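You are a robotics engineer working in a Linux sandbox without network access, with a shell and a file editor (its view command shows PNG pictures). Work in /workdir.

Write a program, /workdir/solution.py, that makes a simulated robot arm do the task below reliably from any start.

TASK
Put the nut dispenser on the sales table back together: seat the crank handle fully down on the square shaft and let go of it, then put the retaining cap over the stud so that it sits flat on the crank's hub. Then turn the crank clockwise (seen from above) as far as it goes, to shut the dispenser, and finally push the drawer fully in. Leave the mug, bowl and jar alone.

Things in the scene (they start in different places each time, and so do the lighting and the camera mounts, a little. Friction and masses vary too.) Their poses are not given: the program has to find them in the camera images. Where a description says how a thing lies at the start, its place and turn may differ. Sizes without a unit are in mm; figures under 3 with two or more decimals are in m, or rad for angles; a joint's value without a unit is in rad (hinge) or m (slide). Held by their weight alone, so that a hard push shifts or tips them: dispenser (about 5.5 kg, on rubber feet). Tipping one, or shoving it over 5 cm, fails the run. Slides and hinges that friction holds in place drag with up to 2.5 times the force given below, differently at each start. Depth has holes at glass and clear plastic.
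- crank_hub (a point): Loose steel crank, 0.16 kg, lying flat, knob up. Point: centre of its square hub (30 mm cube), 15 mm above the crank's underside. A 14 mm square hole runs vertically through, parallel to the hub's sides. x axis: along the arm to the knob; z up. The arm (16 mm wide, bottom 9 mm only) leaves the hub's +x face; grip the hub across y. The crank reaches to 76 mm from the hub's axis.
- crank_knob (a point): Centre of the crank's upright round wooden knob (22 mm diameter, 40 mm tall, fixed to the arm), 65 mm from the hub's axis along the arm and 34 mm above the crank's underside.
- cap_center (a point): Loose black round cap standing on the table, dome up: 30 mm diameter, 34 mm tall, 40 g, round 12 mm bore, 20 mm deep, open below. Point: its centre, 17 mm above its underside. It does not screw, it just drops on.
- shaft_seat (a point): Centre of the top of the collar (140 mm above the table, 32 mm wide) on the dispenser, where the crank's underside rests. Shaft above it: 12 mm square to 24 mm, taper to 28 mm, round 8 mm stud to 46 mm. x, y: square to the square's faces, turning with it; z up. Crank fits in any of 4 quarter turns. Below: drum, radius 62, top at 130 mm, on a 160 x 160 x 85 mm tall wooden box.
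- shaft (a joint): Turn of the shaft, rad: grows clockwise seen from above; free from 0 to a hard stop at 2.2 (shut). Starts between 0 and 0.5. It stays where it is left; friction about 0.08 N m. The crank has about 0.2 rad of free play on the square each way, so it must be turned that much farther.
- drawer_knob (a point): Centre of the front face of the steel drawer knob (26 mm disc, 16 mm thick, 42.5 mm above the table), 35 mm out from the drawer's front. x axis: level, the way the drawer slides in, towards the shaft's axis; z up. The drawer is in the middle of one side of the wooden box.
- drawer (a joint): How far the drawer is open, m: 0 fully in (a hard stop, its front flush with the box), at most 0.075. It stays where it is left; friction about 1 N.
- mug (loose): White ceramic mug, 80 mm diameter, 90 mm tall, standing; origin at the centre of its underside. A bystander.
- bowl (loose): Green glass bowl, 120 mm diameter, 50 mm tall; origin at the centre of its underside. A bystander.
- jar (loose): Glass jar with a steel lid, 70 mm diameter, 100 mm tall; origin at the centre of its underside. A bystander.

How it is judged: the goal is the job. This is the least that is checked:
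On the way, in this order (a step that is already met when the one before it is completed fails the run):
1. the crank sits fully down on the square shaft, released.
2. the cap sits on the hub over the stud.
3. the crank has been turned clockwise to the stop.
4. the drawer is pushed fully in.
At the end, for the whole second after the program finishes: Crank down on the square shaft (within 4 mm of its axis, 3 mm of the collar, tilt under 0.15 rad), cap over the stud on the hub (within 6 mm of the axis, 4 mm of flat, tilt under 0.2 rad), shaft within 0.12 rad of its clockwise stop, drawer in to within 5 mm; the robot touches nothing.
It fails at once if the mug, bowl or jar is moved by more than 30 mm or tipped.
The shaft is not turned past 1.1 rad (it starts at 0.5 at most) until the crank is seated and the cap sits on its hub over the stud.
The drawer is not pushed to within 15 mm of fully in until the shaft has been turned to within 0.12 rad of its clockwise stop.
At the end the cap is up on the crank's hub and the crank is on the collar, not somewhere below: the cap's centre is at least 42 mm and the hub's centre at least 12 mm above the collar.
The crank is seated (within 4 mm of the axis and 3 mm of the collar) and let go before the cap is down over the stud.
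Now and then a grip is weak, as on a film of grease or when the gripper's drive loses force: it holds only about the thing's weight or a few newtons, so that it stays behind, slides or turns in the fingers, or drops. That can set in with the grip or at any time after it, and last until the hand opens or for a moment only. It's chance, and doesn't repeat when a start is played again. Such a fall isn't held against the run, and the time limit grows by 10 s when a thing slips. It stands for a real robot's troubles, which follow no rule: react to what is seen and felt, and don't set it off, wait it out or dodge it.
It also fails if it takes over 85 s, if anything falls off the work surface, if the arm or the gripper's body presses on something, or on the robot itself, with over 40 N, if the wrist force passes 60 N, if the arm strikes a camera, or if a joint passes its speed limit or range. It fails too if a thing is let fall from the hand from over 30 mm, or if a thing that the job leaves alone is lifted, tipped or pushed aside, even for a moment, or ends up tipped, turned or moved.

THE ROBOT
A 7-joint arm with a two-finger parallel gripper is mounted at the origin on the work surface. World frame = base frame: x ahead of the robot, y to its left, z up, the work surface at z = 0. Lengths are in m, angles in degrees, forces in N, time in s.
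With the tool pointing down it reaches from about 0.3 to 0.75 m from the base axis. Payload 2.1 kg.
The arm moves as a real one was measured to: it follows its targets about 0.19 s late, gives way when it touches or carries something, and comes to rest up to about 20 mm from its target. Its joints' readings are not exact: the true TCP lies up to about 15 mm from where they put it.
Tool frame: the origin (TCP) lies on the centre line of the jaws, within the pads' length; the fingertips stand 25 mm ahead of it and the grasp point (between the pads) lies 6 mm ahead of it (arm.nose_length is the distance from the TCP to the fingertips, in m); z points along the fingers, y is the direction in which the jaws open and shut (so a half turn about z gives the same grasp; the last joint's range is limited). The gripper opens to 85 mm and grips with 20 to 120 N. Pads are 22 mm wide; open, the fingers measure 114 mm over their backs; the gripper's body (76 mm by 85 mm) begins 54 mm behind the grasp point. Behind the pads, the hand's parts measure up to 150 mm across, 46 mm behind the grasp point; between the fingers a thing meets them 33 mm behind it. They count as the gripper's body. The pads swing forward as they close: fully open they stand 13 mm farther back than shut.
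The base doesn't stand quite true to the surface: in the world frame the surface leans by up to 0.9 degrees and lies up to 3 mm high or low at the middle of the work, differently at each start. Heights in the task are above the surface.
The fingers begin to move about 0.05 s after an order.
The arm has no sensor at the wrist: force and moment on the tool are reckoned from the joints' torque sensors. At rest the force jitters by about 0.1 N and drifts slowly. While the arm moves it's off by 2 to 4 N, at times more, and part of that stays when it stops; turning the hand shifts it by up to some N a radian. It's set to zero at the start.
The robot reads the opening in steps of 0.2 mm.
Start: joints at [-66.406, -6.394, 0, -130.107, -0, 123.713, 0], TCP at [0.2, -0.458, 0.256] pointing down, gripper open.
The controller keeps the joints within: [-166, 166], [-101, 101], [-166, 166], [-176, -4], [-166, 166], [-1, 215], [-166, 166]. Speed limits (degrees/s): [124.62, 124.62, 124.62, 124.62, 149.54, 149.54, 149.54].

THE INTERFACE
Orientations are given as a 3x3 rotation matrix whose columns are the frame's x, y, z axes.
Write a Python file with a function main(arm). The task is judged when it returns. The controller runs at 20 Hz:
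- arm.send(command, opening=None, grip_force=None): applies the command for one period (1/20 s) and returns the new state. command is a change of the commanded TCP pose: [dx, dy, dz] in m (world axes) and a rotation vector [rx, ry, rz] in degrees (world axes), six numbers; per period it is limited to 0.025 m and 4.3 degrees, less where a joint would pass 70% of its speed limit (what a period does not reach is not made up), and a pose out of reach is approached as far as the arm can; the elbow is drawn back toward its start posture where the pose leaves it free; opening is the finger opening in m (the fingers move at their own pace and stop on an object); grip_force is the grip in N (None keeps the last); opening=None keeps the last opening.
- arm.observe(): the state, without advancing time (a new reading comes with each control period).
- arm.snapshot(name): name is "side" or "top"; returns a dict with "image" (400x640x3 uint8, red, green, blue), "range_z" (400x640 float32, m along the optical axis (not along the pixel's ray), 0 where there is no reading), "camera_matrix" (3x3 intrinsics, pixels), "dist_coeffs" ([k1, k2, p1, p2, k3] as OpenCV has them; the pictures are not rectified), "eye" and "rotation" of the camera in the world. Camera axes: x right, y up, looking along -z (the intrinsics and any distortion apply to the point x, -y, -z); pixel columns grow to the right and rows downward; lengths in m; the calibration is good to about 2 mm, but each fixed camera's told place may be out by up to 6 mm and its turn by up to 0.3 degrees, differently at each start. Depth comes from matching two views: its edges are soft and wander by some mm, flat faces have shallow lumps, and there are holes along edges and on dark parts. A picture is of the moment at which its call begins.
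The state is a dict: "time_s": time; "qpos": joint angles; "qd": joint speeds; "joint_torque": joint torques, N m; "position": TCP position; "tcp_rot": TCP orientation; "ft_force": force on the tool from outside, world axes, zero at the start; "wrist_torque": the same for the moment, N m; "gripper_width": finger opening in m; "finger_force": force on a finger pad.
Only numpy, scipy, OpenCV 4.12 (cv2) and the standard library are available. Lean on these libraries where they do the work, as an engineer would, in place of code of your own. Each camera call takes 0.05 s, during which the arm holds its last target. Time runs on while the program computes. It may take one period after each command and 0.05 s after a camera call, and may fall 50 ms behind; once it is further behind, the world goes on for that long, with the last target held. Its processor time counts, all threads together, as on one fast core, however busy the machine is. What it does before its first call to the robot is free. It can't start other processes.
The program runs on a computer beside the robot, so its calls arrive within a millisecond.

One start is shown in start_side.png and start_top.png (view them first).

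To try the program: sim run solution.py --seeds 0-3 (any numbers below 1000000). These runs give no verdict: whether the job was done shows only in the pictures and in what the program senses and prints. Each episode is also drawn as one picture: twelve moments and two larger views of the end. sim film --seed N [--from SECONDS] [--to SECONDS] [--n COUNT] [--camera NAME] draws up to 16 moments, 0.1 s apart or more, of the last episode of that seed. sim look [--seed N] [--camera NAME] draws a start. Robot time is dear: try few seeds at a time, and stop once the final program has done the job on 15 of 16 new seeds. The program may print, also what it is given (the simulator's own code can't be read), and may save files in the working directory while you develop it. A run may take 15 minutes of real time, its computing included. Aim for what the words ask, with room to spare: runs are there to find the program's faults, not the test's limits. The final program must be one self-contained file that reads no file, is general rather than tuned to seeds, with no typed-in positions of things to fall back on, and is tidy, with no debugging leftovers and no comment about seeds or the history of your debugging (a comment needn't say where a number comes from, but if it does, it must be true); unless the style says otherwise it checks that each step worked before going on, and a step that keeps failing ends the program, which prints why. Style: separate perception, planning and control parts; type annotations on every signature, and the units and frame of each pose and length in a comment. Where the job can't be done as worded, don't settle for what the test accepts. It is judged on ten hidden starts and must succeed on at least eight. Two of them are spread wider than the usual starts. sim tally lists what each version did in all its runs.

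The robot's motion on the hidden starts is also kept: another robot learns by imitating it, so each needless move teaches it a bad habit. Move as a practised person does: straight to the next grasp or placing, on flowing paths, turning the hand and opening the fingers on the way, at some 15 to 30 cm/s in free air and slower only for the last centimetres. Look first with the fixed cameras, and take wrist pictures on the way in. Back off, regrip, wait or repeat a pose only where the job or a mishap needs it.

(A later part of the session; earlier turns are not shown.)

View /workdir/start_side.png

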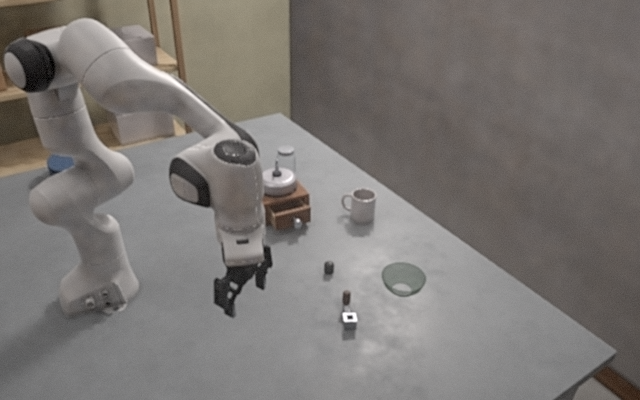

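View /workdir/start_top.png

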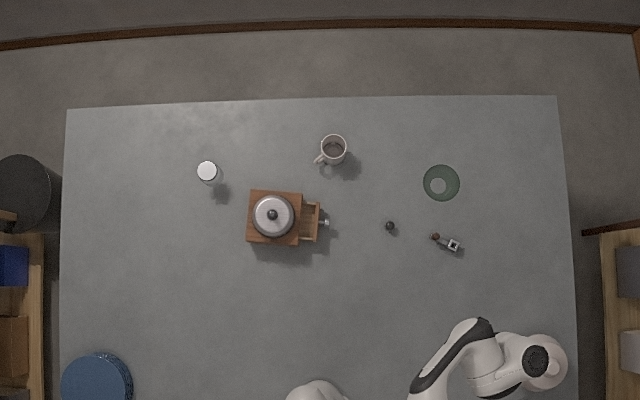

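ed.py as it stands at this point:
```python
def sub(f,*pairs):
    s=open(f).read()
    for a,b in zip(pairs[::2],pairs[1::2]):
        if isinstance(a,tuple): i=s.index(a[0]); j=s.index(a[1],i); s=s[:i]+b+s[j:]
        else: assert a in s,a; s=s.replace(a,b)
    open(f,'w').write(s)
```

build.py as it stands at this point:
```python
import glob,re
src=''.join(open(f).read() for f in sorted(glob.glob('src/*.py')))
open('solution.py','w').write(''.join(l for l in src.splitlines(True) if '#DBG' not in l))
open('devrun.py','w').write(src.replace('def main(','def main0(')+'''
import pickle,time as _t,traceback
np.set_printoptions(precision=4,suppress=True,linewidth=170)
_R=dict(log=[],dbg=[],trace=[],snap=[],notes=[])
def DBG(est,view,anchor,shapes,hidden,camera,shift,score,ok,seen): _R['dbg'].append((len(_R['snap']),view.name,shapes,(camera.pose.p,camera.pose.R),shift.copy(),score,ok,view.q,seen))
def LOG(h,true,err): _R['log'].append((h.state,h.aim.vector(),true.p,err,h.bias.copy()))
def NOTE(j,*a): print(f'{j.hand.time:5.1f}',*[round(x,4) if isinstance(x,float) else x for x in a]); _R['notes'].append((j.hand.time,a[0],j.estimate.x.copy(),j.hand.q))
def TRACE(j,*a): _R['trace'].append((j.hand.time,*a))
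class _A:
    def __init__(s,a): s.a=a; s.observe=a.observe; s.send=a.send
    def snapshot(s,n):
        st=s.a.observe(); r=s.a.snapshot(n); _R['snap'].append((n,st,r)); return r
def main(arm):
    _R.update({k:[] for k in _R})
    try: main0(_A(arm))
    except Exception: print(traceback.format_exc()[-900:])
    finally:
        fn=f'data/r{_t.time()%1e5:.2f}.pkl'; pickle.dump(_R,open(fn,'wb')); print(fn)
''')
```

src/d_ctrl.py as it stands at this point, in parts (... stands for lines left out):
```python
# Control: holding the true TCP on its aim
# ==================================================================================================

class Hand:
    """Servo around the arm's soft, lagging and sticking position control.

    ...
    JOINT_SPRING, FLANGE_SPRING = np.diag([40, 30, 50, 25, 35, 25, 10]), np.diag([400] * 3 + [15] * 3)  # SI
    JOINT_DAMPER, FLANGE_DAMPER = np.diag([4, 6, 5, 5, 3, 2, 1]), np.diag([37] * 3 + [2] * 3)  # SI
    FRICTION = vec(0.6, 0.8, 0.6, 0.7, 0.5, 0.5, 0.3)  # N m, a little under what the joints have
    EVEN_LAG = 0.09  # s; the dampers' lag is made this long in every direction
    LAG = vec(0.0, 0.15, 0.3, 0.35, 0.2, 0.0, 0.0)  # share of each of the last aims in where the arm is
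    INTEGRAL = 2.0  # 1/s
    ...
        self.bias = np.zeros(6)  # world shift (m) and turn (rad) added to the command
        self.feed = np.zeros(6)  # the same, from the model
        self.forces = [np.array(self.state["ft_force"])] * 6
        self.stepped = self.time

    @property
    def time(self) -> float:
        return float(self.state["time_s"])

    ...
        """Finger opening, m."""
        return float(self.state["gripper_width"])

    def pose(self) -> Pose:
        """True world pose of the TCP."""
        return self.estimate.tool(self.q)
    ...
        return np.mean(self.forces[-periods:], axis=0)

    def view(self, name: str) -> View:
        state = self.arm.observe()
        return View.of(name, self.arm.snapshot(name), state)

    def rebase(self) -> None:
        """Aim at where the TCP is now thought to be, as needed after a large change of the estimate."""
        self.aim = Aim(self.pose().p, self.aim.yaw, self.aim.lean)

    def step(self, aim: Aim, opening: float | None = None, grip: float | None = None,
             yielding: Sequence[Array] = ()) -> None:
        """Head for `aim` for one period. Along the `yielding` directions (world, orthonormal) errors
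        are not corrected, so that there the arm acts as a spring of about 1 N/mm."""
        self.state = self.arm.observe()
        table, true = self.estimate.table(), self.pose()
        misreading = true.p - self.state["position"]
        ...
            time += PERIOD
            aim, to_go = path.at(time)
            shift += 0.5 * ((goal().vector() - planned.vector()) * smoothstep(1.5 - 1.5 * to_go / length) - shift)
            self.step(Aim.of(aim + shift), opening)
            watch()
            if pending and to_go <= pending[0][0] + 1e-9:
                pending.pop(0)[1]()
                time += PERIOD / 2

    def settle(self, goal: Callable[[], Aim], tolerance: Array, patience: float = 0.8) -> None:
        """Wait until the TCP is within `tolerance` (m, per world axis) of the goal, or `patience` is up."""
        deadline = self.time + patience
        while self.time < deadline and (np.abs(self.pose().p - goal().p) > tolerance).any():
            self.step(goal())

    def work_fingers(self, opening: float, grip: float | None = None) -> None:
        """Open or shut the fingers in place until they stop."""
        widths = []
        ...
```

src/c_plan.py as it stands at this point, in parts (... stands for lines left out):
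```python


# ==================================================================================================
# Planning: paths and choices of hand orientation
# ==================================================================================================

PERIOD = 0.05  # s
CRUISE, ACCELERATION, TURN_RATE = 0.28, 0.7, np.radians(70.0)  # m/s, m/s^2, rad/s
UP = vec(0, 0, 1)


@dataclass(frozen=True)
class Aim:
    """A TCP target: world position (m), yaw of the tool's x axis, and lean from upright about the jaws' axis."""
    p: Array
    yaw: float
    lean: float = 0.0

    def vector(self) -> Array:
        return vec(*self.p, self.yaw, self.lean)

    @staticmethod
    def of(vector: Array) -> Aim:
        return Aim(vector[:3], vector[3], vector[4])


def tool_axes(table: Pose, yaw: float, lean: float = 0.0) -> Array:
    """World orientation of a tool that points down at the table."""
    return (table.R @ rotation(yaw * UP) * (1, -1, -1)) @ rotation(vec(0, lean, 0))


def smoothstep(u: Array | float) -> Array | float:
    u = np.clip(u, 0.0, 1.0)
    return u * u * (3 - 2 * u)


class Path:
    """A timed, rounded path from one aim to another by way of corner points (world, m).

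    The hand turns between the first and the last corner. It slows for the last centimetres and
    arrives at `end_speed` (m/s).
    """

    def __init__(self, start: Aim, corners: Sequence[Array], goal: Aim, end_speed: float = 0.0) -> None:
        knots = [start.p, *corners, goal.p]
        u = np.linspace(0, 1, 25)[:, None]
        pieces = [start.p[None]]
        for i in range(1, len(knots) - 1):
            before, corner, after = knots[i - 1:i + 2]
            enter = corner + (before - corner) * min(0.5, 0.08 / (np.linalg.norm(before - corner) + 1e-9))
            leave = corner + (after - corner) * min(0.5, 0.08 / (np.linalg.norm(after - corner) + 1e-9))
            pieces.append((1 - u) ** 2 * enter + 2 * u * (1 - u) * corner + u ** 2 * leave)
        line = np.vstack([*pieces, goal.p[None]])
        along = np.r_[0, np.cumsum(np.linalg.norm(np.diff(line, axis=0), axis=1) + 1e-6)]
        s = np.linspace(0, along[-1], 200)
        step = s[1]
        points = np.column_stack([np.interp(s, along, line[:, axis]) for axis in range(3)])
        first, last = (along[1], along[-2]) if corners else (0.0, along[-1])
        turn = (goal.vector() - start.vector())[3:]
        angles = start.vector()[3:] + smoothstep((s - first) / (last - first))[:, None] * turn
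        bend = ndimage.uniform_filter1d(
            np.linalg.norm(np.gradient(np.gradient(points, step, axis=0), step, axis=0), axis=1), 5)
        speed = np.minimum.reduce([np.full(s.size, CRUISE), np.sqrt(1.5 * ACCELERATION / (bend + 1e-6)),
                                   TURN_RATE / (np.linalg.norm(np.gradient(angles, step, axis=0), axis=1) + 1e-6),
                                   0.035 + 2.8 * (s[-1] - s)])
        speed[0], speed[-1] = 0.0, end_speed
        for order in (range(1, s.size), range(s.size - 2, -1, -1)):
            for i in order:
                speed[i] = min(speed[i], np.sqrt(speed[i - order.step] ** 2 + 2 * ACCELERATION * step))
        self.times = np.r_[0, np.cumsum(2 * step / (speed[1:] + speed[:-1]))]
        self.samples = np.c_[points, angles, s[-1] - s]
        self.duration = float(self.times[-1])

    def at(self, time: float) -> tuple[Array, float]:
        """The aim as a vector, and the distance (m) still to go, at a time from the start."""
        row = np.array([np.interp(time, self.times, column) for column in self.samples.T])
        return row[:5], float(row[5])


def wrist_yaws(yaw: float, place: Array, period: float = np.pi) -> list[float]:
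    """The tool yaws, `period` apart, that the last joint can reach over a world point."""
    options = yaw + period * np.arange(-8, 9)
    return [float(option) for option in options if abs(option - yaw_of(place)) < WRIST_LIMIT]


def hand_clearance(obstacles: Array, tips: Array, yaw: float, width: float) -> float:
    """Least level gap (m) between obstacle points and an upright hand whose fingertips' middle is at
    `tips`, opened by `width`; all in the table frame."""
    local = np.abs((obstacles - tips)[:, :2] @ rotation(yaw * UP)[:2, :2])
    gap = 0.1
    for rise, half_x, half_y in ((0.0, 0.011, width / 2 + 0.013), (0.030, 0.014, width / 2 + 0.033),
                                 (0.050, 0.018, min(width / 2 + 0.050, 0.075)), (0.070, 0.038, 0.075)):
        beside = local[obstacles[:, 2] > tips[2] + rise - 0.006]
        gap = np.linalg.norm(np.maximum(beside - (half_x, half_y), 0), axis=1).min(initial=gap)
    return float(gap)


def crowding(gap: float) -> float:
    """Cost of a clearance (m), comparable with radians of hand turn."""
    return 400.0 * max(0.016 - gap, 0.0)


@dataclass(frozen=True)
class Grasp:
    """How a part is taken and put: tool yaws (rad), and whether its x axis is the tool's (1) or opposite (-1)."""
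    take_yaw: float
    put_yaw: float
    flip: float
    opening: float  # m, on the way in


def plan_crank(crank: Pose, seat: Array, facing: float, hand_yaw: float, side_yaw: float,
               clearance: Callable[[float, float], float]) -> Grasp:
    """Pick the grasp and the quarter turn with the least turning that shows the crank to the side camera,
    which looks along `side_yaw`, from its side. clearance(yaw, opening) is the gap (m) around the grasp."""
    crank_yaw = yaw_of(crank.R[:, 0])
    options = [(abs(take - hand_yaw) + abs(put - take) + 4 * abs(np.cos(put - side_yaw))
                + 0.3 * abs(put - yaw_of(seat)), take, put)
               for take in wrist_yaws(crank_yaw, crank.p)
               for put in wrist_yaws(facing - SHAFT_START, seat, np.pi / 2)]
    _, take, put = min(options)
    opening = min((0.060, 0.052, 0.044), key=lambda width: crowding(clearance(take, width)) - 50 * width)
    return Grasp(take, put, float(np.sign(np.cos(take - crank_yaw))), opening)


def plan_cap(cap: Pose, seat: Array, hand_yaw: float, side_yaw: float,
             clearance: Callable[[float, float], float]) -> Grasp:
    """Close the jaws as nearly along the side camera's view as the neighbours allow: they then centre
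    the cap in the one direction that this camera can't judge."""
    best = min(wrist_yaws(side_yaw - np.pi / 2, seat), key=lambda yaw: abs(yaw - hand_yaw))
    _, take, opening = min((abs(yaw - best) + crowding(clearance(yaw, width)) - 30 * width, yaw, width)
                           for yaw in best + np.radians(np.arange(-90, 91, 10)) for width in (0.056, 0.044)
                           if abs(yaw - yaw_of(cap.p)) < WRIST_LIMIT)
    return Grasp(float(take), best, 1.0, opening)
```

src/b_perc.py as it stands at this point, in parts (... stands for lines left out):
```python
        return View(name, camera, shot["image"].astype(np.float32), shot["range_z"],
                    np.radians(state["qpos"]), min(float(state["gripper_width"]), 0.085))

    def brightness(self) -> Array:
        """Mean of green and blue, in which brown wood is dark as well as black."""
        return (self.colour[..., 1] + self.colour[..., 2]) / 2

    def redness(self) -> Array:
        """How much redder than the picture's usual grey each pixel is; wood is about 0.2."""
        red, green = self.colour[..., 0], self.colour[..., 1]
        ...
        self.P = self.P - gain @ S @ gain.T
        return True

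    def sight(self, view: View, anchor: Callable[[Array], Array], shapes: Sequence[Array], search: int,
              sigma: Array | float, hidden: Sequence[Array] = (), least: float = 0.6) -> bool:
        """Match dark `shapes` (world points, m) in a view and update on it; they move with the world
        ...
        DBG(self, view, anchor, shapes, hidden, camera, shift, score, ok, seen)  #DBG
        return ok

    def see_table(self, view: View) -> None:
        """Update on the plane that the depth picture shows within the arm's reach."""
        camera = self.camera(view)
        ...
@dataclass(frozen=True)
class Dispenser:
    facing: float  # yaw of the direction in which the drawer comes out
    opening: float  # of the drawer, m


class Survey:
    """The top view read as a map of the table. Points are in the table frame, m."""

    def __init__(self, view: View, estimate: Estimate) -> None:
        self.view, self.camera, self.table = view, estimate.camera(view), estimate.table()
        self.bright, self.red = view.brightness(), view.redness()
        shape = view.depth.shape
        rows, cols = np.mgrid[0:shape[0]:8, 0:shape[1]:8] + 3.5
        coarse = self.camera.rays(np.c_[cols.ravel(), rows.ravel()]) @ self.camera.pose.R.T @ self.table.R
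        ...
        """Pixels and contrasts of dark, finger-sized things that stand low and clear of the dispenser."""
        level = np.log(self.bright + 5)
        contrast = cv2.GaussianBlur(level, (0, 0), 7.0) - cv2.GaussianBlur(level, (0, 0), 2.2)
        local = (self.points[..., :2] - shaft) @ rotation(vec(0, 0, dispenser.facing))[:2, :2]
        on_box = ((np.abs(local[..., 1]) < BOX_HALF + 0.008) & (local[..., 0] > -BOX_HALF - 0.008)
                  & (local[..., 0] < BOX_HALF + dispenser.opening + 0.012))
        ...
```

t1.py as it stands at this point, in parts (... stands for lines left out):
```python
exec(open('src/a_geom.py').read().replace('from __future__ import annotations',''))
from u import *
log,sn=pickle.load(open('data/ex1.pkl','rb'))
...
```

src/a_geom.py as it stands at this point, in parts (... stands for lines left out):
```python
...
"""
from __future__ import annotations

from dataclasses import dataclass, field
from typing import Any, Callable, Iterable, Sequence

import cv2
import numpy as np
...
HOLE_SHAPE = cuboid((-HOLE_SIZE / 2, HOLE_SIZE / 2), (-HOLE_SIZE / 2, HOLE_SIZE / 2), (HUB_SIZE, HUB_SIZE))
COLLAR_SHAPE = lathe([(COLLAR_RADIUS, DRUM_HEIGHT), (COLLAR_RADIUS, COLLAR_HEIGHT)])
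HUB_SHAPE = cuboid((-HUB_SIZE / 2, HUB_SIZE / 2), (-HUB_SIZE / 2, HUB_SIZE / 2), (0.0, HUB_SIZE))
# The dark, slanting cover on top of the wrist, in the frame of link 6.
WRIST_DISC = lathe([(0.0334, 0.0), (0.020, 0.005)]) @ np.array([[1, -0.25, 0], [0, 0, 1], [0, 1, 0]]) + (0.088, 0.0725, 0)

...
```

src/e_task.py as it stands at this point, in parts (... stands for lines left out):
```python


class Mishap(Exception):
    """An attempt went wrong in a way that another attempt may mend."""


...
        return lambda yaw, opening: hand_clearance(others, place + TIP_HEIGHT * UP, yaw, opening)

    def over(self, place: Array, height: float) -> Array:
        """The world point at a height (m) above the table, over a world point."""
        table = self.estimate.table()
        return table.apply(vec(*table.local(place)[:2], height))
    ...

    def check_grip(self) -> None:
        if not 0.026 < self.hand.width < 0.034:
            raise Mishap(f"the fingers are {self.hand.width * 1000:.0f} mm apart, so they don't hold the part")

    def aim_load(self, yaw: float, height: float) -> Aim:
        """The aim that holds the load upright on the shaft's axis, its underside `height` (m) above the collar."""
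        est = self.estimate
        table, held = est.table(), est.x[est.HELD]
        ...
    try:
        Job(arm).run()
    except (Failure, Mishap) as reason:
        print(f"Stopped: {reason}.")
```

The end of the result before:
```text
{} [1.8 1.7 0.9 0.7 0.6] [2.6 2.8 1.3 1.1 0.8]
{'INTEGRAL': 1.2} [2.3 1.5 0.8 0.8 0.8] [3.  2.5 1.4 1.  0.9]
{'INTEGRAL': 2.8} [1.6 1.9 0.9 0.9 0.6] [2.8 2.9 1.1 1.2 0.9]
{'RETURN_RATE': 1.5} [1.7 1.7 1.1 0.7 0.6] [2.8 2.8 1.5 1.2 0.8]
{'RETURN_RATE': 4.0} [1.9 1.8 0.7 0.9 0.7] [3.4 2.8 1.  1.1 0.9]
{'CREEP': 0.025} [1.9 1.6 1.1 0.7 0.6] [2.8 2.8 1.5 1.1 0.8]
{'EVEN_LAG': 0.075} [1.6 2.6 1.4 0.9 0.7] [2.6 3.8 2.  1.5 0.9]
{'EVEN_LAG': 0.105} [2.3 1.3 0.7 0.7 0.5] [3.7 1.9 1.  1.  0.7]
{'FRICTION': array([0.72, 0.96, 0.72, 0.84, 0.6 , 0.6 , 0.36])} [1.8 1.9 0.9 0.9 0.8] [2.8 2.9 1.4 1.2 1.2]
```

```bash
cd /workdir; python3 - <<'E'
from ed import sub
sub('src/d_ctrl.py',"EVEN_LAG = 0.09","EVEN_LAG = 0.095",
("    def rebase","    def step"),'''    def rebase(self) -> None:
        """Aim at where the TCP is now thought to be, letting go of any force that the aim built up."""
        self.aim = Aim(self.pose().p, self.aim.yaw, self.aim.lean)
        self.history = [vec(*self.state["position"], self.aim.yaw, self.aim.lean)] * len(self.LAG)

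''',"spring of about 1 N/mm","spring of about 0.5 N/mm",
("    def settle","    def work_fingers"),'''    def settle(self, goal: Aim, tolerance: float, patience: float = 0.6) -> None:
        """Hold the goal until the TCP is within `tolerance` (m) of it, or `patience` (s) is up."""
        deadline = self.time + patience
        while self.time < deadline and np.linalg.norm(self.pose().p - goal.p) > tolerance:
            self.step(goal)

''',
"    def pose(self)",'''    @property
    def pad_force(self) -> float:
        """Sum of the forces on the two pads, N."""
        return 2 * float(self.state["finger_force"])

    def pose(self)''',
"            self.step(Aim.of(aim + shift), opening)\n","            self.step(Aim.of(aim + shift), opening if time > 0.25 else None)\n")
sub('src/c_plan.py',"first, last = (along[1], along[-2]) if corners else (0.0, along[-1])","first, last = along[1] if len(corners) > 1 else 0.0, along[-2] if corners else along[-1]",
"The hand turns between the first and the last corner. It slows for the last centimetres and\n    arrives","The hand turns on the way, but not on the legs that lead out of and into a tight place. It slows\n    for the last centimetres and arrives",
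"np.radians(70.0)","np.radians(75.0)")
open('src/c_plan.py','a').write('''

def plan_push(start: Array, facing: float, hand_yaw: float, obstacles: Array) -> tuple[float, float]:
    """Tool yaw, and fingertip height (m), for pushing the drawer's knob with the side of the shut fingers,
    starting over the point `start`. Points are in the table frame."""
    square = min(wrist_yaws(facing, start), key=lambda yaw: abs(yaw - hand_yaw))
    _, yaw, height = min(
        (abs(skew) + 20 * height + crowding(hand_clearance(obstacles, vec(*start[:2], height), square + skew, 0.0)),
         square + skew, height)
        for skew in np.radians([0, -10, 10, -20, 20]) for height in (PULL_HEIGHT - 0.010, PULL_HEIGHT - 0.002))
    return float(yaw), height


def plan_lookout(hand: Array, spots: Sequence[Array], eye: Array, height: float) -> Array:
    """The TCP position at world z `height` (m) that is nearest to `hand` and from which the arm hides
    none of the `spots` from a camera at `eye`. All points are in the world, m."""
    def on_table(point: Array) -> Array:
        return (eye + (point - eye) * eye[2] / (eye[2] - point[2]))[:2]

    def cost(place: Array) -> float:
        shoulder, wrist = vec(0, 0, 0.6), place + 0.33 * UP
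        arm = [on_table(a + u * (b - a)) for a, b in ((shoulder, wrist), (wrist, place)) for u in np.linspace(0, 1, 9)]
        gap = min(np.linalg.norm(arm - spot[:2], axis=1).min() for spot in spots)
        return float(np.linalg.norm(place - hand) + 20 * max(0.18 - gap, 0.0))

    return min((radius * heading(yaw_of(hand) + swing) + height * UP for radius in np.arange(0.32, 0.66, 0.055)
                for swing in np.arange(-0.9, 0.91, 0.15)), key=cost)
''')
sub('src/b_perc.py',
("    def sight(","    def see_table"),'''    def match(self, view: View, shapes: Sequence[Array], search: int,
              hidden: Sequence[Array] = ()) -> tuple[Array, float]:
        """Pixel shift and score of dark `shapes`, partly covered by `hidden` ones (world points, m)."""
        camera = self.camera(view)
        return match_outline(view.brightness, [camera.project(s) for s in shapes], search,
                             [camera.project(s) for s in hidden])

    def sight(self, view: View, anchor: Callable[[Array], Array], shapes: Sequence[Array], search: int,
              sigma: Array | float, hidden: Sequence[Array] = ()) -> bool:
        """Match dark `shapes` (world points, m) in a view and update on it; they move with the world
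        point anchor(x). `search` and `sigma` are in pixels. Returns whether they were seen."""
        shift, score = self.match(view, shapes, search, hidden)
        camera = self.camera(view)  #DBG
        seen = self.camera(view).project(anchor(self.x)) + shift
        ok = score >= GOOD_MATCH and self.update(lambda x: self.camera(view, x).project(anchor(x)) - seen, sigma)
        DBG(self, view, anchor, shapes, hidden, camera, shift, score, ok, seen)  #DBG
        return ok

''',
"    def brightness(self)","    @cached_property\n    def brightness(self)","    def redness(self)","    @cached_property\n    def redness(self)",
"view.brightness(), view.redness()","view.brightness, view.redness",
"@dataclass(frozen=True)\nclass Camera:","GOOD_MATCH = 0.65  # least score of match_outline that counts as seeing a thing\nKNOB_REDNESS = 0.04  # least redness of the crank's knob\n\n\n@dataclass(frozen=True)\nclass Camera:",
"< 0.045:","< KNOB_REDNESS:",
("        local = (self.points[..., :2] - shaft)","        tallest"),"        on_box = dispenser.covers(self.points[..., :2] - shaft, 0.012)\n",
"    opening: float  # of the drawer, m\n",'''    opening: float  # of the drawer, m

    def covers(self, offsets: Array, ahead: float) -> Array:
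        """Which x, y offsets (m) from the shaft lie on the box, or up to `ahead` (m) before the drawer's front."""
        local = offsets @ rotation(vec(0, 0, self.facing))[:2, :2]
        along, across = local[..., 0], np.abs(local[..., 1])
        return (((np.abs(along) < BOX_HALF + 0.012) & (across < BOX_HALF + 0.012))
                | ((along > 0) & (along < BOX_HALF + self.opening + 0.012) & (across < DRAWER_HALF + 0.015))
                | ((along > 0) & (along < BOX_HALF + self.opening + ahead) & (across < 0.026)))
''')
open('src/b_perc.py','a').write('''

# ==================================================================================================
# Perception: what the job needs to know
# ==================================================================================================

@dataclass(frozen=True)
class Part:
    """A part that goes over the stud."""
    name: str
    state: slice  # its place in the Estimate
    mark: Array  # outline of its dark feature, part frame, m
    outlines: tuple[Array, ...]  # all that it hides
    rest: float  # m, of its underside above the collar once it is fitted
    upright_sigma: float  # pixels; how well the side view shows the height of its mark in the hand


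CRANK = Part("crank", Estimate.CRANK, KNOB_SHAPE, (KNOB_SHAPE, HUB_SHAPE), 0.0, 1.0)
CAP = Part("cap", Estimate.CAP, CAP_SHAPE, (CAP_SHAPE,), HUB_SIZE, 3.0)


class Scene:
    """Keeps the estimate and the map of the table up to date from views."""

    def __init__(self, top: View, side: View) -> None:
        est = self.estimate = Estimate()
        est.see_table(top)
        est.see_table(side)
        survey = Survey(top, est)
        shaft = survey.find_shaft()
        est.assign(est.SHAFT, lambda x: shaft, 0.01)
        if not est.see_standing(top, est.SHAFT, COLLAR_SHAPE, 4, 0.15):
            raise Failure("the dispenser's collar is not to be seen")
        self.dispenser = survey.find_dispenser(est.x[est.SHAFT])
        self.top_eye = top.told.pose.p  # world, m
        self.side_yaw = yaw_of(est.seat() - side.told.pose.p)  # of the side camera's view of the shaft
        self.obstacles = survey.obstacles()  # table frame, m
        self.located: set[str] = set()  # names of the parts whose places on the table are known
        self.find_parts(top, side)

    def find_parts(self, top: View, side: View) -> None:
        """Locate whichever of the crank and the cap stand on the table in view of the top camera."""
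        est = self.estimate
        survey = Survey(top, est)
        spots = survey.dark_spots(est.x[est.SHAFT], self.dispenser)
        crank = survey.find_crank(spots)
        cap = survey.find_cap(spots, crank)
        if crank is not None:
            est.assign(est.CRANK, lambda x: crank, vec(0.008, 0.008, 0.1))
            if (est.see_standing(top, est.CRANK, HOLE_SHAPE, 2, 0.2)
                    and est.see_standing(top, est.CRANK, KNOB_SHAPE, 3, 0.3)):
                self.located.add(CRANK.name)
        if cap is not None:
            est.assign(est.CAP, lambda x: cap, 0.008)
            if est.see_standing(top, est.CAP, CAP_SHAPE, 3, 0.2):
                self.located.add(CAP.name)
                est.see_standing(side, est.CAP, CAP_SHAPE, 8, vec(0.2, 0.5))
        if crank is not None and CRANK.name in self.located:
            est.see_standing(side, est.CRANK, KNOB_SHAPE, 4, vec(0.3, 1.5))
        est.see_hand(side)
        est.see_hand(top)

    def forget(self, part: Part) -> None:
        """Note that a part has left its place on the table."""
        self.located.discard(part.name)
        pose = self.estimate.standing(part.state)
        for outline in part.outlines:
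            middle = self.estimate.table().local(pose.apply(outline.mean(0)))
            self.obstacles = self.obstacles[np.linalg.norm((self.obstacles - middle)[:, :2], axis=1) > 0.032]

    def track_hand(self, view: View) -> None:
        self.estimate.loosen(Estimate.JOINTS, 0.0002)
        self.estimate.see_hand(view)

    def track_load(self, view: View, part: Part, flip: float) -> bool:
        """Update on the hand and the part in it. Returns whether the part was seen where it should be."""
        est = self.estimate
        est.loosen(est.JOINTS, 0.0002)
        est.loosen(est.HELD, vec(0.0002, 0.0, 0.0002, 0.004))
        load = [est.held(view.q, flip).apply(outline) for outline in part.outlines]
        est.see_hand(view, load)
        if view.name == "top":
            return est.see_held(view, flip, part.mark, 4, 0.35)
        if part is CRANK:
            est.see_standing(view, est.SHAFT, COLLAR_SHAPE, 3, vec(0.25, 0.7), load)
        return est.see_held(view, flip, part.mark, 4, vec(0.25, part.upright_sigma))

    def best_knob(self, view: View, cranks: Sequence[Pose], search: int) -> int | None:
        """Index of the candidate crank pose (world) whose knob a view shows best, if it shows any."""
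        est, hidden = self.estimate, self.estimate.robot_shapes(view)
        best, best_score = None, GOOD_MATCH - 0.1
        for index, crank in enumerate(cranks):
            knob = crank.apply(KNOB_SHAPE)
            pixel = est.camera(view).project(knob.mean(0))
            if cv2.getRectSubPix(view.redness, (7, 7), tuple(pixel.tolist())).mean() < KNOB_REDNESS / 2:
                continue
            shift, score = est.match(view, [knob], search, hidden)
            red = cv2.getRectSubPix(view.redness, (3, 3), tuple((pixel + shift).tolist())).mean()
            score -= 0.04 * np.linalg.norm(shift)
            if score > best_score and red > KNOB_REDNESS:
                best, best_score = index, score
        return best

    def crank_droop(self, view: View, flip: float) -> float | None:
        """How far (rad) the held crank has swung knob-down about the middle of the pads, if that can be seen."""
        held = self.estimate.held(view.q, flip)
        droops = np.radians(np.arange(-14.0, 99.0, 7.0))
        turned = [held.R @ rotation(vec(0, droop, 0)) for droop in droops]
        index = self.best_knob(view, [Pose(held.apply(GRIP_MIDDLE) - R @ GRIP_MIDDLE, R) for R in turned], 3)
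        return None if index is None else float(droops[index])

    def on_shaft(self, yaw: float, height: float) -> Pose:
        """World pose of a part on the shaft's axis at a yaw, its underside `height` (m) above the collar."""
        foot = self.estimate.standing(Estimate.SHAFT)
        return Pose(foot.apply(vec(0, 0, COLLAR_HEIGHT + height)), foot.R @ rotation(vec(0, 0, yaw)))

    def height_on_shaft(self, side: View, part: Part, yaw: float) -> float | None:
        """How far (m) above its fitted place the side view shows a part to be, if it is on the shaft at all."""
        est, results = self.estimate, []
        for extra in (0.0, 0.012, 0.024):
            mark = self.on_shaft(yaw, part.rest + extra).apply(part.mark)
            shift, score = est.match(side, [mark], 3, est.robot_shapes(side))
            rise = est.camera(side).project(mark[0] + vec(0, 0, 0.001)) - est.camera(side).project(mark[0])
            DBG(est, side, None, [mark], (), est.camera(side), shift, score, score >= GOOD_MATCH, None)  #DBG
            if score >= GOOD_MATCH:
                results.append((score, extra + 0.001 * float(shift @ rise / (rise @ rise))))
        return max(results)[1] if results else None

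    def crank_yaw(self, view: View, expected: float) -> float | None:
        """Yaw of the crank on the shaft, within a quarter turn and a half of the expected one, if it can be seen."""
        yaws = expected + np.arange(-2.4, 2.41, 0.08)
        index = self.best_knob(view, [self.on_shaft(yaw, 0.0) for yaw in yaws], 1)
        return None if index is None else float(yaws[index])
''')
sub('src/a_geom.py',"from dataclasses import dataclass, field\n","from dataclasses import dataclass\nfrom functools import cached_property\n",
"# The dark, slanting","GRIP_MIDDLE = vec(0.0, 0.0, 0.019)  # where the pads press on the hub, crank frame\n# The dark, slanting")
E
cat > src/e_task.py <<'E'


# ==================================================================================================
# Control: the steps of the job
# ==================================================================================================

ATTEMPTS = 4
GRIP, LIGHT_GRIP = 60.0, 20.0  # N
TIP_HEIGHT = 0.007  # m, of the fingertips above the underside of a part being taken
LIFT = 0.11  # m, length of the upright leg of a path out of or into a place on the table
HOVER = 0.014  # m between a carried part and the top of the stud where feeling takes over
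RELEASE_OPENING = 0.048  # m
CLEAR_HEIGHT = COLLAR_HEIGHT + STUD_TOP + 0.035 + TIP_HEIGHT + NOSE  # m, of the TCP passing over the dispenser


class Mishap(Exception):
    """An attempt went wrong in a way that another attempt may mend."""


class Job:
    def __init__(self, arm: Any) -> None:
        self.scene = Scene(take_view(arm, "top"), take_view(arm, "side"))
        self.estimate = self.scene.estimate
        self.hand = Hand(arm, self.estimate)
        self.droop = 0.0  # rad by which the held crank has swung knob-down
        self.crank_yaw = 0.0  # of the crank once it is on the shaft
        NOTE(self, 'survey', round(self.scene.dispenser.facing, 2), self.scene.dispenser.opening, self.estimate.x[24:31])  #DBG

    def run(self) -> None:
        self.retry("seat the crank", lambda: self.fit(CRANK))
        self.retry("put the cap on", lambda: self.fit(CAP))
        self.retry("turn the crank", self.turn_crank)
        self.retry("shut the drawer", self.shut_drawer)

    def retry(self, what: str, step: Callable[[], None]) -> None:
        for attempt in range(1, ATTEMPTS + 1):
            try:
                return step()
            except Mishap as mishap:
                print(f"At {self.hand.time:.1f} s, attempt {attempt} to {what}: {mishap}.")
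        raise Failure(f"could not {what} in {ATTEMPTS} attempts")

    # ---- getting about ----

    def over(self, place: Array, height: float) -> Array:
        """The world point at a height (m) above the table, over a world point."""
        table = self.estimate.table()
        return table.apply(vec(*table.local(place)[:2], height))

    def corners_to(self, goal: Array) -> list[Array]:
        """Corners (world, m) of a way to a TCP position: straight up out of any tight place, above the
        dispenser where it is near, and straight down at the end."""
        start, seat = self.hand.aim.p, self.estimate.seat()

        def reach(point: Array) -> float:
            return float(np.linalg.norm((point - seat)[:2]))

        def above(point: Array) -> Array:
            return self.over(point, CLEAR_HEIGHT + 0.008 if reach(point) < 0.16 else LIFT + TIP_HEIGHT + NOSE)

        corners = [above(start)] if start[2] < above(start)[2] - 0.01 else []
        nearest = min(np.linspace(start, goal, 30), key=reach)
        if (reach(start) < 0.08) != (reach(goal) < 0.08) and max(reach(start), reach(goal)) > 0.22:
            corners.append(self.over(seat + 0.11 * heading(yaw_of(max(start, goal, key=reach) - seat)), CLEAR_HEIGHT))
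        elif reach(nearest) < 0.16 < min(reach(start), reach(goal)):
            corners.append(self.over(nearest, CLEAR_HEIGHT + 0.02))
        return corners + ([above(goal)] if goal[2] < above(goal)[2] - 0.01 else [])

    def travel(self, goal: Aim, opening: float | None = None) -> None:
        self.hand.follow(self.corners_to(goal.p), lambda: goal, opening)

    def look_for(self, part: Part, spots: Sequence[Array]) -> None:
        """Move the arm out of the top camera's view of `spots` (world, m) and find a part on the table;
        failing that, move it out of the view of the whole table."""
        hand, scene = self.hand, self.scene
        aside = self.over(0.42 * heading(np.radians(-85.0)), CLEAR_HEIGHT)
        height = max(min(hand.aim.p[2], CLEAR_HEIGHT), 0.16)
        for place in ([plan_lookout(hand.aim.p, spots, scene.top_eye, height)] if spots else []) + [aside]:
            if np.linalg.norm((place - self.estimate.seat())[:2]) < 0.2:
                place = self.over(place, CLEAR_HEIGHT + 0.008)
            goal = Aim(place, yaw_of(place) + float(np.clip(hand.aim.yaw - yaw_of(place), -2.0, 2.0)))
            self.travel(goal, 0.060)
            hand.settle(goal, 0.01)
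            scene.find_parts(hand.view("top"), hand.view("side"))
            if part.name in scene.located:
                return
        raise Failure(f"the {part.name} is not to be seen upright on the table")

    # ---- fitting a part over the stud ----

    def fit(self, part: Part) -> None:
        """Take a part from the table, put it over the stud, let go and see that it is down."""
        hand, scene = self.hand, self.scene
        if part.name not in scene.located:
            self.look_for(part, [])
        home, grasp = self.estimate.standing(part.state), self.plan_grasp(part)
        try:
            self.take(part, grasp)
            self.carry(part, grasp)
            self.put(part, grasp)
        except Mishap:
            spots = [self.over(hand.pose().p, 0.0)]
            if self.holding():
                self.put_back(home, grasp)
                spots = [home.p]
            hand.rebase()
            hand.work_fingers(grasp.opening)
            scene.forget(part)
            self.look_for(part, spots)
            raise

    def plan_grasp(self, part: Part) -> Grasp:
        est, scene = self.estimate, self.scene
        pose = est.standing(part.state)
        place = est.table().local(pose.p)
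        distance = np.linalg.norm(scene.obstacles[:, :2] - place[:2], axis=1)
        others = scene.obstacles[(distance > 0.030) & (distance < 0.12)]

        def clearance(yaw: float, opening: float) -> float:
            return hand_clearance(others, place + TIP_HEIGHT * UP, yaw, opening)

        if part is CRANK:
            return plan_crank(pose, est.seat(), scene.dispenser.facing, self.hand.aim.yaw, scene.side_yaw, clearance)
        return plan_cap(pose, est.seat(), self.hand.aim.yaw, scene.side_yaw, clearance)

    def holding(self) -> bool:
        return 0.025 < self.hand.width < 0.034

    def check_grip(self) -> None:
        if not self.holding():
            raise Mishap(f"the fingers are {self.hand.width * 1000:.0f} mm apart, so they don't hold the part")

    def grip(self, origin: Callable[[Array], Array], sigma: float) -> None:
        """Shut the fingers on a part whose origin is at the world point origin(x), to within sigma (m)."""
        est, hand = self.estimate, self.hand
        hand.work_fingers(0.0, GRIP)
        self.droop, q = 0.0, hand.q
        NOTE(self, 'grip', hand.width, est.tool(q).local(origin(est.x)))  #DBG
        self.check_grip()
        est.assign(est.HELD, lambda x: vec(*est.tool(q, x).local(origin(x)) * (1, 0, 1), 0),
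                   vec(sigma, 0.0002, sigma, 0.012))

    def take(self, part: Part, grasp: Grasp) -> None:
        est, hand = self.estimate, self.hand

        def goal() -> Aim:
            return Aim(est.standing(part.state).apply((TIP_HEIGHT + NOSE) * UP), grasp.take_yaw)

        looks = [(to_go, lambda name=name: self.scene.track_hand(hand.view(name)))
                 for to_go, name in ((0.13, "top"), (0.085, "side"), (0.055, "side"))]
        hand.follow(self.corners_to(goal().p), goal, grasp.opening, looks)
        hand.settle(goal(), 0.0025)
        self.grip(lambda x: est.standing(part.state, x).p, 0.0006)
        self.scene.forget(part)

    def aim_load(self, yaw: float, height: float) -> Aim:
        """The aim that holds the load upright on the shaft's axis, its underside `height` (m) above the collar."""
        held = self.estimate.x[Estimate.HELD]
        axes = tool_axes(self.estimate.table(), yaw, -held[3])
        return Aim(self.scene.on_shaft(0.0, height).p - axes @ held[:3], yaw, -held[3])

    def carry(self, part: Part, grasp: Grasp) -> None:
        """Bring the load over the stud, looking on the way at the hand and at how the load sits in it."""
        hand = self.hand

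        def goal() -> Aim:
            return self.aim_load(grasp.put_yaw, STUD_TOP + HOVER)

        corners = self.corners_to(goal().p)
        length = Path(hand.aim, corners, goal()).at(0.0)[1]
        looks = [(to_go, lambda name=name: self.watch_load(hand.view(name), part, grasp))
                 for to_go, name in ((length - 0.09, "side"), (length - 0.15, "top"), (0.17, "top"), (0.06, "side"),
                                     (0.035, "top"), (0.015, "side"))]
        hand.follow(corners, goal, None, looks, self.check_grip, end_speed=0.03)

    def watch_load(self, view: View, part: Part, grasp: Grasp) -> None:
        if self.scene.track_load(view, part, grasp.flip) or view.name == "top":
            return
        droop = self.scene.crank_droop(view, grasp.flip) if part is CRANK else 0.0
        NOTE(self, 'unseen', part.name, droop)  #DBG
        if droop is not None and abs(droop) > np.radians(10.0):
            self.droop = droop
            raise Mishap(f"the crank has swung {np.degrees(droop):.0f} degrees in the fingers")
        if droop is not None and part is CRANK:
            self.estimate.loosen(Estimate.HELD, vec(0.003, 0.0, 0.003, 0.06))
            self.estimate.see_held(view, grasp.flip, part.mark, 6, vec(0.25, part.upright_sigma))

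    def lower(self, part: Part, yaw: float, flip: float) -> None:
        """Lower the load over the stud until it rests, feeling for the way.

        Stopped by the stud's top, it slides outward in a spiral until it drops. The crank, stopped by
        the square's shoulders, gives way sideways and is twisted to and fro until it drops.
        """
        est, hand = self.estimate, self.hand
        normal = est.table().R[:, 2]
        level = float((hand.aim.p - self.aim_load(yaw, 0.0).p) @ normal)
        zero, offset, heights = hand.force(3), np.zeros(3), []
        searched = twisted = twist = 0.0  # s, s, rad
        began, inside = hand.time, False
        while True:
            self.check_grip()
            place = est.held(hand.q, flip).p - est.seat()
            heights.append(float(place @ normal))
            height, sideways = heights[-1], place - heights[-1] * normal
            if height > STUD_TOP + 0.008:
                zero = hand.force(4)
            force = hand.force() - zero
            press = float(force @ normal)
            blocked = press > 2.5 and len(heights) > 3 and heights[-4] - height < 0.001
            if height < part.rest - 0.006 or (blocked and press > 4.0 and height < part.rest + 0.005):
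                break
            if searched > 5.0 or twisted > 6.0 or hand.time > began + 12.0:
                raise Mishap(f"the {part.name} does not go down over the stud")
            if not inside and height < STUD_TOP - 0.006:
                inside, offset = True, sideways if searched else offset
                NOTE(self, 'inside', sideways, searched)  #DBG
            touching = inside and np.linalg.norm(force) > 2.0
            if touching:
                shove = force - press * normal
                offset = offset + 0.005 * PERIOD * shove * max(0.0, 1 - 0.7 / (np.linalg.norm(shove) + 1e-9))
            if inside and part is CRANK and (blocked or twisted and height > SQUARE_TOP - 0.008 and press > 1.0):
                twisted += PERIOD
                twist = min(0.14 + 0.06 * twisted, 0.3) * np.sin(3.5 * twisted)
            elif not inside and (blocked or searched and press > 1.0):
                searched += PERIOD
                angle = np.sqrt(2 * 0.014 * searched / 0.00045)
                offset = 0.00045 * angle * heading(angle)
            if height > STUD_TOP + 0.002 and hand.time < began + 1.2:
                fastest = np.interp(np.linalg.norm(sideways), (0.001, 0.003), (0.03, 0.008))
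            else:
                fastest = np.interp(level - part.rest, (0.004, 0.012), (0.025, 0.04))
            level -= PERIOD * np.clip(0.008 * ((5.5 if inside else 4.0) - press), -0.03, fastest)
            aim = self.aim_load(yaw + twist, level)
            hand.step(Aim(aim.p + offset, aim.yaw, aim.lean), yielding=np.eye(3) if touching else [normal])
            TRACE(self, place, force, blocked)  #DBG
        NOTE(self, 'down', place - part.rest * normal, 'search', searched, 'twist', twisted, 'held', est.x[est.HELD])  #DBG
        q = hand.q
        if part is CRANK and blocked:
            est.loosen(est.HELD, vec(0.0002, 0.0, 0.001, 0.0))
            est.update(lambda x: est.held(q, flip, x).p - est.seat(x), vec(0.0008, 0.0008, 0.0005))
        hand.rebase()

    def put(self, part: Part, grasp: Grasp) -> None:
        """Lower the load and let go. If it then stands too high, it has slid in the fingers: grip it anew."""
        est, hand, scene = self.estimate, self.hand, self.scene
        for _ in range(ATTEMPTS):
            self.lower(part, grasp.put_yaw, grasp.flip)
            if part is CRANK:
                self.crank_yaw = yaw_of(est.held(hand.q, grasp.flip).R[:, 0])
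            hand.work_fingers(RELEASE_OPENING)
            if part is CAP:
                self.reach_for_knob()
            extra = scene.height_on_shaft(hand.view("side"), part, self.crank_yaw)
            NOTE(self, 'extra', extra)  #DBG
            if extra is None:
                raise Mishap(f"the {part.name} is not to be seen on the shaft")
            if extra < 0.008:
                return
            print(f"At {hand.time:.1f} s the {part.name} stands {extra * 1000:.0f} mm too high; gripping it anew.")
            height = part.rest + extra
            goal = Aim(scene.on_shaft(0.0, height + TIP_HEIGHT + NOSE).p, hand.aim.yaw if part is CRANK else grasp.put_yaw)
            hand.follow([] if part is CRANK else self.corners_to(goal.p), lambda: goal)
            hand.settle(goal, 0.002)
            self.grip(lambda x: est.seat(x) + height * UP, 0.002)
        raise Failure(f"the {part.name} does not stay down on the shaft")

    def put_back(self, home: Pose, grasp: Grasp) -> None:
        """Lay the load where it was taken from. A drooping crank is rolled down about the end of its arm."""
        hand = self.hand
        end = vec(KNOB_REACH + KNOB_RADIUS, 0, 0)

        def aim(droop: float, height: float) -> Aim:
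            middle = end + rotation(vec(0, droop, 0)) @ (GRIP_MIDDLE - end)
            return Aim(home.apply(middle - GRIP_MIDDLE + (height + TIP_HEIGHT + NOSE) * UP), grasp.take_yaw)

        droop, height = max(self.droop, 0.0), 0.03
        self.travel(aim(droop, height))
        zero = hand.force(4)
        while self.holding() and (droop > 0 or height > -0.004) and (hand.force() - zero)[2] < (15.0 if droop else 4.0):
            if height > -0.004:
                height -= 0.04 * PERIOD
            else:
                droop = max(droop - 0.8 * PERIOD, 0.0)
            hand.step(aim(droop, height), grip=LIGHT_GRIP, yielding=[UP])

    # ---- turning the crank ----

    def knob_aims(self) -> tuple[float, Callable[[float], Aim]]:
        """The crank's yaw at the stop, and the aim that holds its knob between the pads, as a function of its yaw."""
        start, seat = self.crank_yaw, self.estimate.seat()
        stop = self.stop_yaw
        skew, run_in = np.radians(25.0), 0.45  # the round knob lets the hand turn less than the crank does
        span = max(start - stop - run_in, 0.01)
        sweep = max(span - skew, 0.0)
        yaw = min((y for y in wrist_yaws(start - skew, seat) if y - sweep > yaw_of(seat) - WRIST_LIMIT),
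                  key=lambda y: abs(y - self.hand.aim.yaw))

        def around(angle: float) -> Aim:
            return Aim(self.scene.on_shaft(angle, 0.024 + NOSE).apply(vec(KNOB_REACH, 0, 0)),
                       yaw - sweep * float(np.clip((start - angle) / span, 0, 1)))

        return stop, around

    def reach_for_knob(self) -> None:
        goal = self.knob_aims()[1](self.crank_yaw)
        self.travel(goal, RELEASE_OPENING)
        self.hand.settle(goal, 0.008)

    def turn_crank(self) -> None:
        """With the knob loosely between the pads, lead it clockwise until the pads feel the stop."""
        hand, seat = self.hand, self.estimate.seat()
        stop, around = self.knob_aims()
        angle, rate = self.crank_yaw, 0.0
        while True:
            actual = angle + wrap(yaw_of(hand.pose().p - seat) - angle)
            forward, near = heading(actual - np.pi / 2), actual < stop + 0.15
            TRACE(self, vec(angle - stop, actual - stop, 0) / 100, vec(hand.pad_force, 0, 0), 0)  #DBG
            stopped = hand.pad_force > (7.5 if actual < stop - 0.05 else 14.0)
            if stopped or angle < stop - 1.0 or actual < stop - 0.6:
                break
            rate = min(rate + 4.0 * PERIOD, 1.5, 0.55 + 2.5 * max(angle - stop, 0))
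            angle -= rate * PERIOD
            on_circle = max(angle, actual - (0.15 if near else 0.5))
            aim = around(on_circle)
            hand.step(Aim(aim.p + KNOB_REACH * (on_circle - angle) * forward, aim.yaw), 0.026, yielding=[forward])
        NOTE(self, 'stop', actual - stop, angle - stop, hand.pad_force)  #DBG
        hand.rebase()
        hand.aim = around(actual + 0.12)
        hand.work_fingers(RELEASE_OPENING)
        if stopped and actual < stop:
            return
        place = plan_lookout(hand.aim.p, [seat], self.scene.top_eye, CLEAR_HEIGHT + 0.008)
        self.travel(Aim(place, hand.aim.yaw))
        yaw = self.scene.crank_yaw(hand.view("top"), stop + 1.0)
        if yaw is None:
            raise Failure("the crank did not reach its stop, and its knob is not to be seen")
        self.crank_yaw = yaw
        self.reach_for_knob()
        raise Mishap("the crank stuck short of its stop" if stopped else "the fingers lost the knob")

    # ---- shutting the drawer ----

    def shut_drawer(self) -> None:
        """Push the drawer's knob with the side of the shut fingers until the drawer stops flush with the box."""
        est, hand, scene = self.estimate, self.hand, self.scene
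        dispenser, foot = scene.dispenser, est.standing(est.SHAFT)
        out = foot.R @ heading(dispenser.facing)
        flush = foot.p + (BOX_HALF + PULL_OUT + PAD_HALF_WIDTH) * out
        level = dispenser.opening + 0.014
        others = scene.obstacles[~dispenser.covers(scene.obstacles[:, :2] - est.x[est.SHAFT], PULL_OUT + 0.014)]
        yaw, height = plan_push(est.table().local(flush + level * out), dispenser.facing, hand.aim.yaw, others)

        def at(opening: float) -> Aim:
            return Aim(self.over(flush + opening * out, height + NOSE), yaw)

        corners = [self.over(hand.aim.p, CLEAR_HEIGHT + 0.008), self.over(at(level).p, CLEAR_HEIGHT - 0.02)]
        hand.follow(corners, lambda: at(level), events=[(0.18, lambda: hand.step(hand.aim, 0.0))])
        speed, zero = 0.0, hand.force()
        while True:
            actual = float((hand.pose().p - at(0.0).p) @ out)
            resistance = float((hand.force() - zero) @ out)
            TRACE(self, vec(level, actual, 0) / 5, vec(resistance, *(hand.force() - zero)[1:]), 0)  #DBG
            stopped = resistance > (7.0 if actual < 0.006 else 15.0)
            if stopped or level < -0.04 or actual < -0.012:
                break
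            if actual > 0.012 and abs(resistance) < 5.0:
                zero += 0.3 * (hand.force() - zero)
            speed = min(speed + ACCELERATION * PERIOD, 0.12, 0.035 + 3.0 * max(level, 0))
            level -= speed * PERIOD
            hand.step(at(level), yielding=[out])
        NOTE(self, 'shut', actual, level, resistance, yaw - dispenser.facing, height)  #DBG
        hand.rebase()
        away = Aim(at(actual + 0.025).p + 0.04 * UP, yaw)
        hand.follow([at(actual + 0.02).p], lambda: away)
        if not stopped or actual > 0.005:
            raise Mishap(f"the drawer was not felt to stop flush with the box, but {actual * 1000:.0f} mm from there")
        hand.view("top"), hand.view("side")  #DBG


def main(arm: Any) -> None:
    try:
        Job(arm).run()
        print("Done: the crank and the cap are on, the dispenser is shut and the drawer is in.")
    except Failure as reason:
        print(f"Stopped: {reason}.")
E
python3 - <<'E'
from ed import sub
sub('src/e_task.py',"        self.crank_yaw = 0.0  # of the crank once it is on the shaft\n","        self.crank_yaw = self.stop_yaw = 0.0  # of the crank on the shaft: now, and at the stop\n",
"R[:, 0])\n            hand.work","""R[:, 0])
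                square = self.crank_yaw + wrap(4 * (scene.dispenser.facing - SHAFT_START - self.crank_yaw)) / 4
                self.stop_yaw = square + SHAFT_START - SHAFT_STOP - CRANK_PLAY
            hand.work""",
("    def knob_aims","        skew,"),'''    def knob_aim(self) -> Callable[[float], Aim]:
        """The aim that holds the crank's knob between the pads, as a function of the crank's yaw."""
        start, stop, seat = self.crank_yaw, self.stop_yaw, self.estimate.seat()
''',"return stop, around","return around","self.knob_aims()[1](","self.knob_aim()(","stop, around = self.knob_aims()","stop, around = self.stop_yaw, self.knob_aim()")
sub('src/d_ctrl.py',"class Hand:",'''def take_view(arm: Any, name: str) -> View:
    state = arm.observe()
    return View.of(name, arm.snapshot(name), state)


class Hand:''',"        state = self.arm.observe()\n        return View.of(name, self.arm.snapshot(name), state)","        return take_view(self.arm, name)",
"        self.stepped = self.time\n\n","        self.stepped = self.time\n        self.rebase()\n\n")
E
python3 build.py; sim run devrun.py --seeds 1-4
```

```text
seed 1: ran (28.97 s, 0.07 s of it while the program computed)
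  peaks (forces smoothed over 0.04 s; joint_speed as a share of its limit): {'wrist_N': 10.03, 'joint_speed': 0.6}
  printed:
      0.2 survey -1.34 0.055 [ 0.6306  0.2134  0.5348 -0.2203  0.5146 -0.3835 -2.1609]
      3.0 grip 0.029 [-0.0008 -0.0004  0.0325]
      7.7 inside [-0.0004 -0.0011  0.    ] 0.0
     10.1 down [-0.0024 -0.0032 -0.0022] search 0.0 twist 0.9 held [-0.0003 -0.      0.0342 -0.0115]
     10.3 extra -0.0045
     14.1 grip 0.0283 [0.0006 0.0007 0.0346]
     18.0 inside [ 0.0002 -0.0005 -0.    ] 0.0
     18.6 down [ 0.0004 -0.0003 -0.0017] search 0.0 twist 0.0 held [0.0002 0.     0.0337 0.002 ]
     20.2 extra -0.0011
     23.0 stop -0.2138 -0.5399 7.6024
     26.8 shut 0.0005 -0.0252 7.6674 0.0 0.0325
    Done: the crank and the cap are on, the dispenser is shut and the drawer is in.
    data/r14831.67.pkl
seed 2: ran (26.97 s, 0.07 s of it while the program computed)
  peaks (forces smoothed over 0.04 s; joint_speed as a share of its limit): {'wrist_N': 10.84, 'joint_speed': 0.47}
  printed:
      0.2 survey -1.8 0.064 [ 0.5409  0.2097  0.6482 -0.2337  0.3739 -0.2588 -0.467 ]
      2.7 grip 0.0292 [-0.0002  0.      0.0313]
      6.7 inside [ 0.0006 -0.0016 -0.    ] 0.0
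      8.0 down [-0.     -0.0011 -0.0018] search 0.0 twist 0.0 held [ 0.0014  0.      0.0311 -0.0093]
      8.2 extra 0.0011
     11.9 grip 0.0278 [0.001  0.0006 0.0344]
     12.4 unseen cap 0.0
     15.8 inside [ 0.0001 -0.0006 -0.    ] 0.0
     16.5 down [ 0.0009 -0.0004 -0.0062] search 0.0 twist 0.0 held [-0.     -0.      0.0339  0.0055]
     18.2 extra -0.0042
     21.0 stop -0.2402 -0.5962 7.6444
     24.8 shut 0.0013 -0.019 7.3315 0.0 0.0325
    Done: the crank and the cap are on, the dispenser is shut and the drawer is in.
    data/r14842.02.pkl
seed 3: ran (26.62 s, 0.07 s of it while the program computed)
  peaks (forces smoothed over 0.04 s; joint_speed as a share of its limit): {'wrist_N': 11.49, 'joint_speed': 0.53}
  printed:
      0.2 survey -1.52 0.053 [ 0.4674  0.1793  0.5796 -0.1759  0.4435 -0.4138 -1.8388]
      2.7 grip 0.029 [-0.      0.0001  0.0318]
      7.0 inside [ 0.0002 -0.001  -0.    ] 0.0
      8.3 down [-0.0002  0.0004 -0.0015] search 0.0 twist 0.0 held [-0.0003 -0.      0.0334 -0.0094]
      8.5 extra 0.0023
     11.9 grip 0.0276 [0.0006 0.0002 0.034 ]
     15.4 inside [-0.0002 -0.0005 -0.    ] 0.0
     16.0 down [ 0.0003  0.0001 -0.0012] search 0.0 twist 0.0 held [0.0003 0.     0.0333 0.001 ]
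     17.6 extra -0.0034
     20.5 stop -0.2804 -0.6221 7.594
     24.4 shut -0.0016 -0.0275 7.5449 0.0 0.0325
    Done: the crank and the cap are on, the dispenser is shut and the drawer is in.
    data/r14830.72.pkl
seed 4: ran (27.84 s, 0.14 s of it while the program computed)
  peaks (forces smoothed over 0.04 s; joint_speed as a share of its limit): {'wrist_N': 12.69, 'joint_speed': 0.47}
  printed:
      0.2 survey -1.8 0.055 [ 0.5385  0.2388  0.6417 -0.2668  0.5324 -0.2256 -1.1024]
      3.2 grip 0.029 [-0.0005 -0.0004  0.0321]
      7.3 inside [ 0.0006 -0.0013 -0.    ] 0.0
      8.6 down [ 0.0002 -0.0007 -0.0019] search 0.0 twist 0.0 held [-0.0003 -0.      0.0332 -0.0044]
      8.8 extra -0.0054
     12.7 grip 0.0276 [0.0012 0.0004 0.0344]
     13.2 unseen cap 0.0
     16.8 inside [ 0.0001 -0.0009 -0.    ] 0.0
     17.3 down [ 0.0004 -0.0004 -0.0024] search 0.0 twist 0.0 held [ 0.0009 -0.      0.0343  0.0015]
     19.0 extra -0.0021
     21.8 stop -0.2452 -0.5964 7.71
     25.6 shut 0.0013 -0.0217 7.5421 0.0 0.0325
    Done: the crank and the cap are on, the dispenser is shut and the drawer is in.
    data/r14829.08.pkl
seed 1 drawn, picture: /workdir/pics/film_26_1.png
seed 2 drawn, picture: /workdir/pics/film_26_2.png
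seed 3 drawn, picture: /workdir/pics/film_26_3.png
seed 4 drawn, picture: /workdir/pics/film_26_4.png
4 run
```

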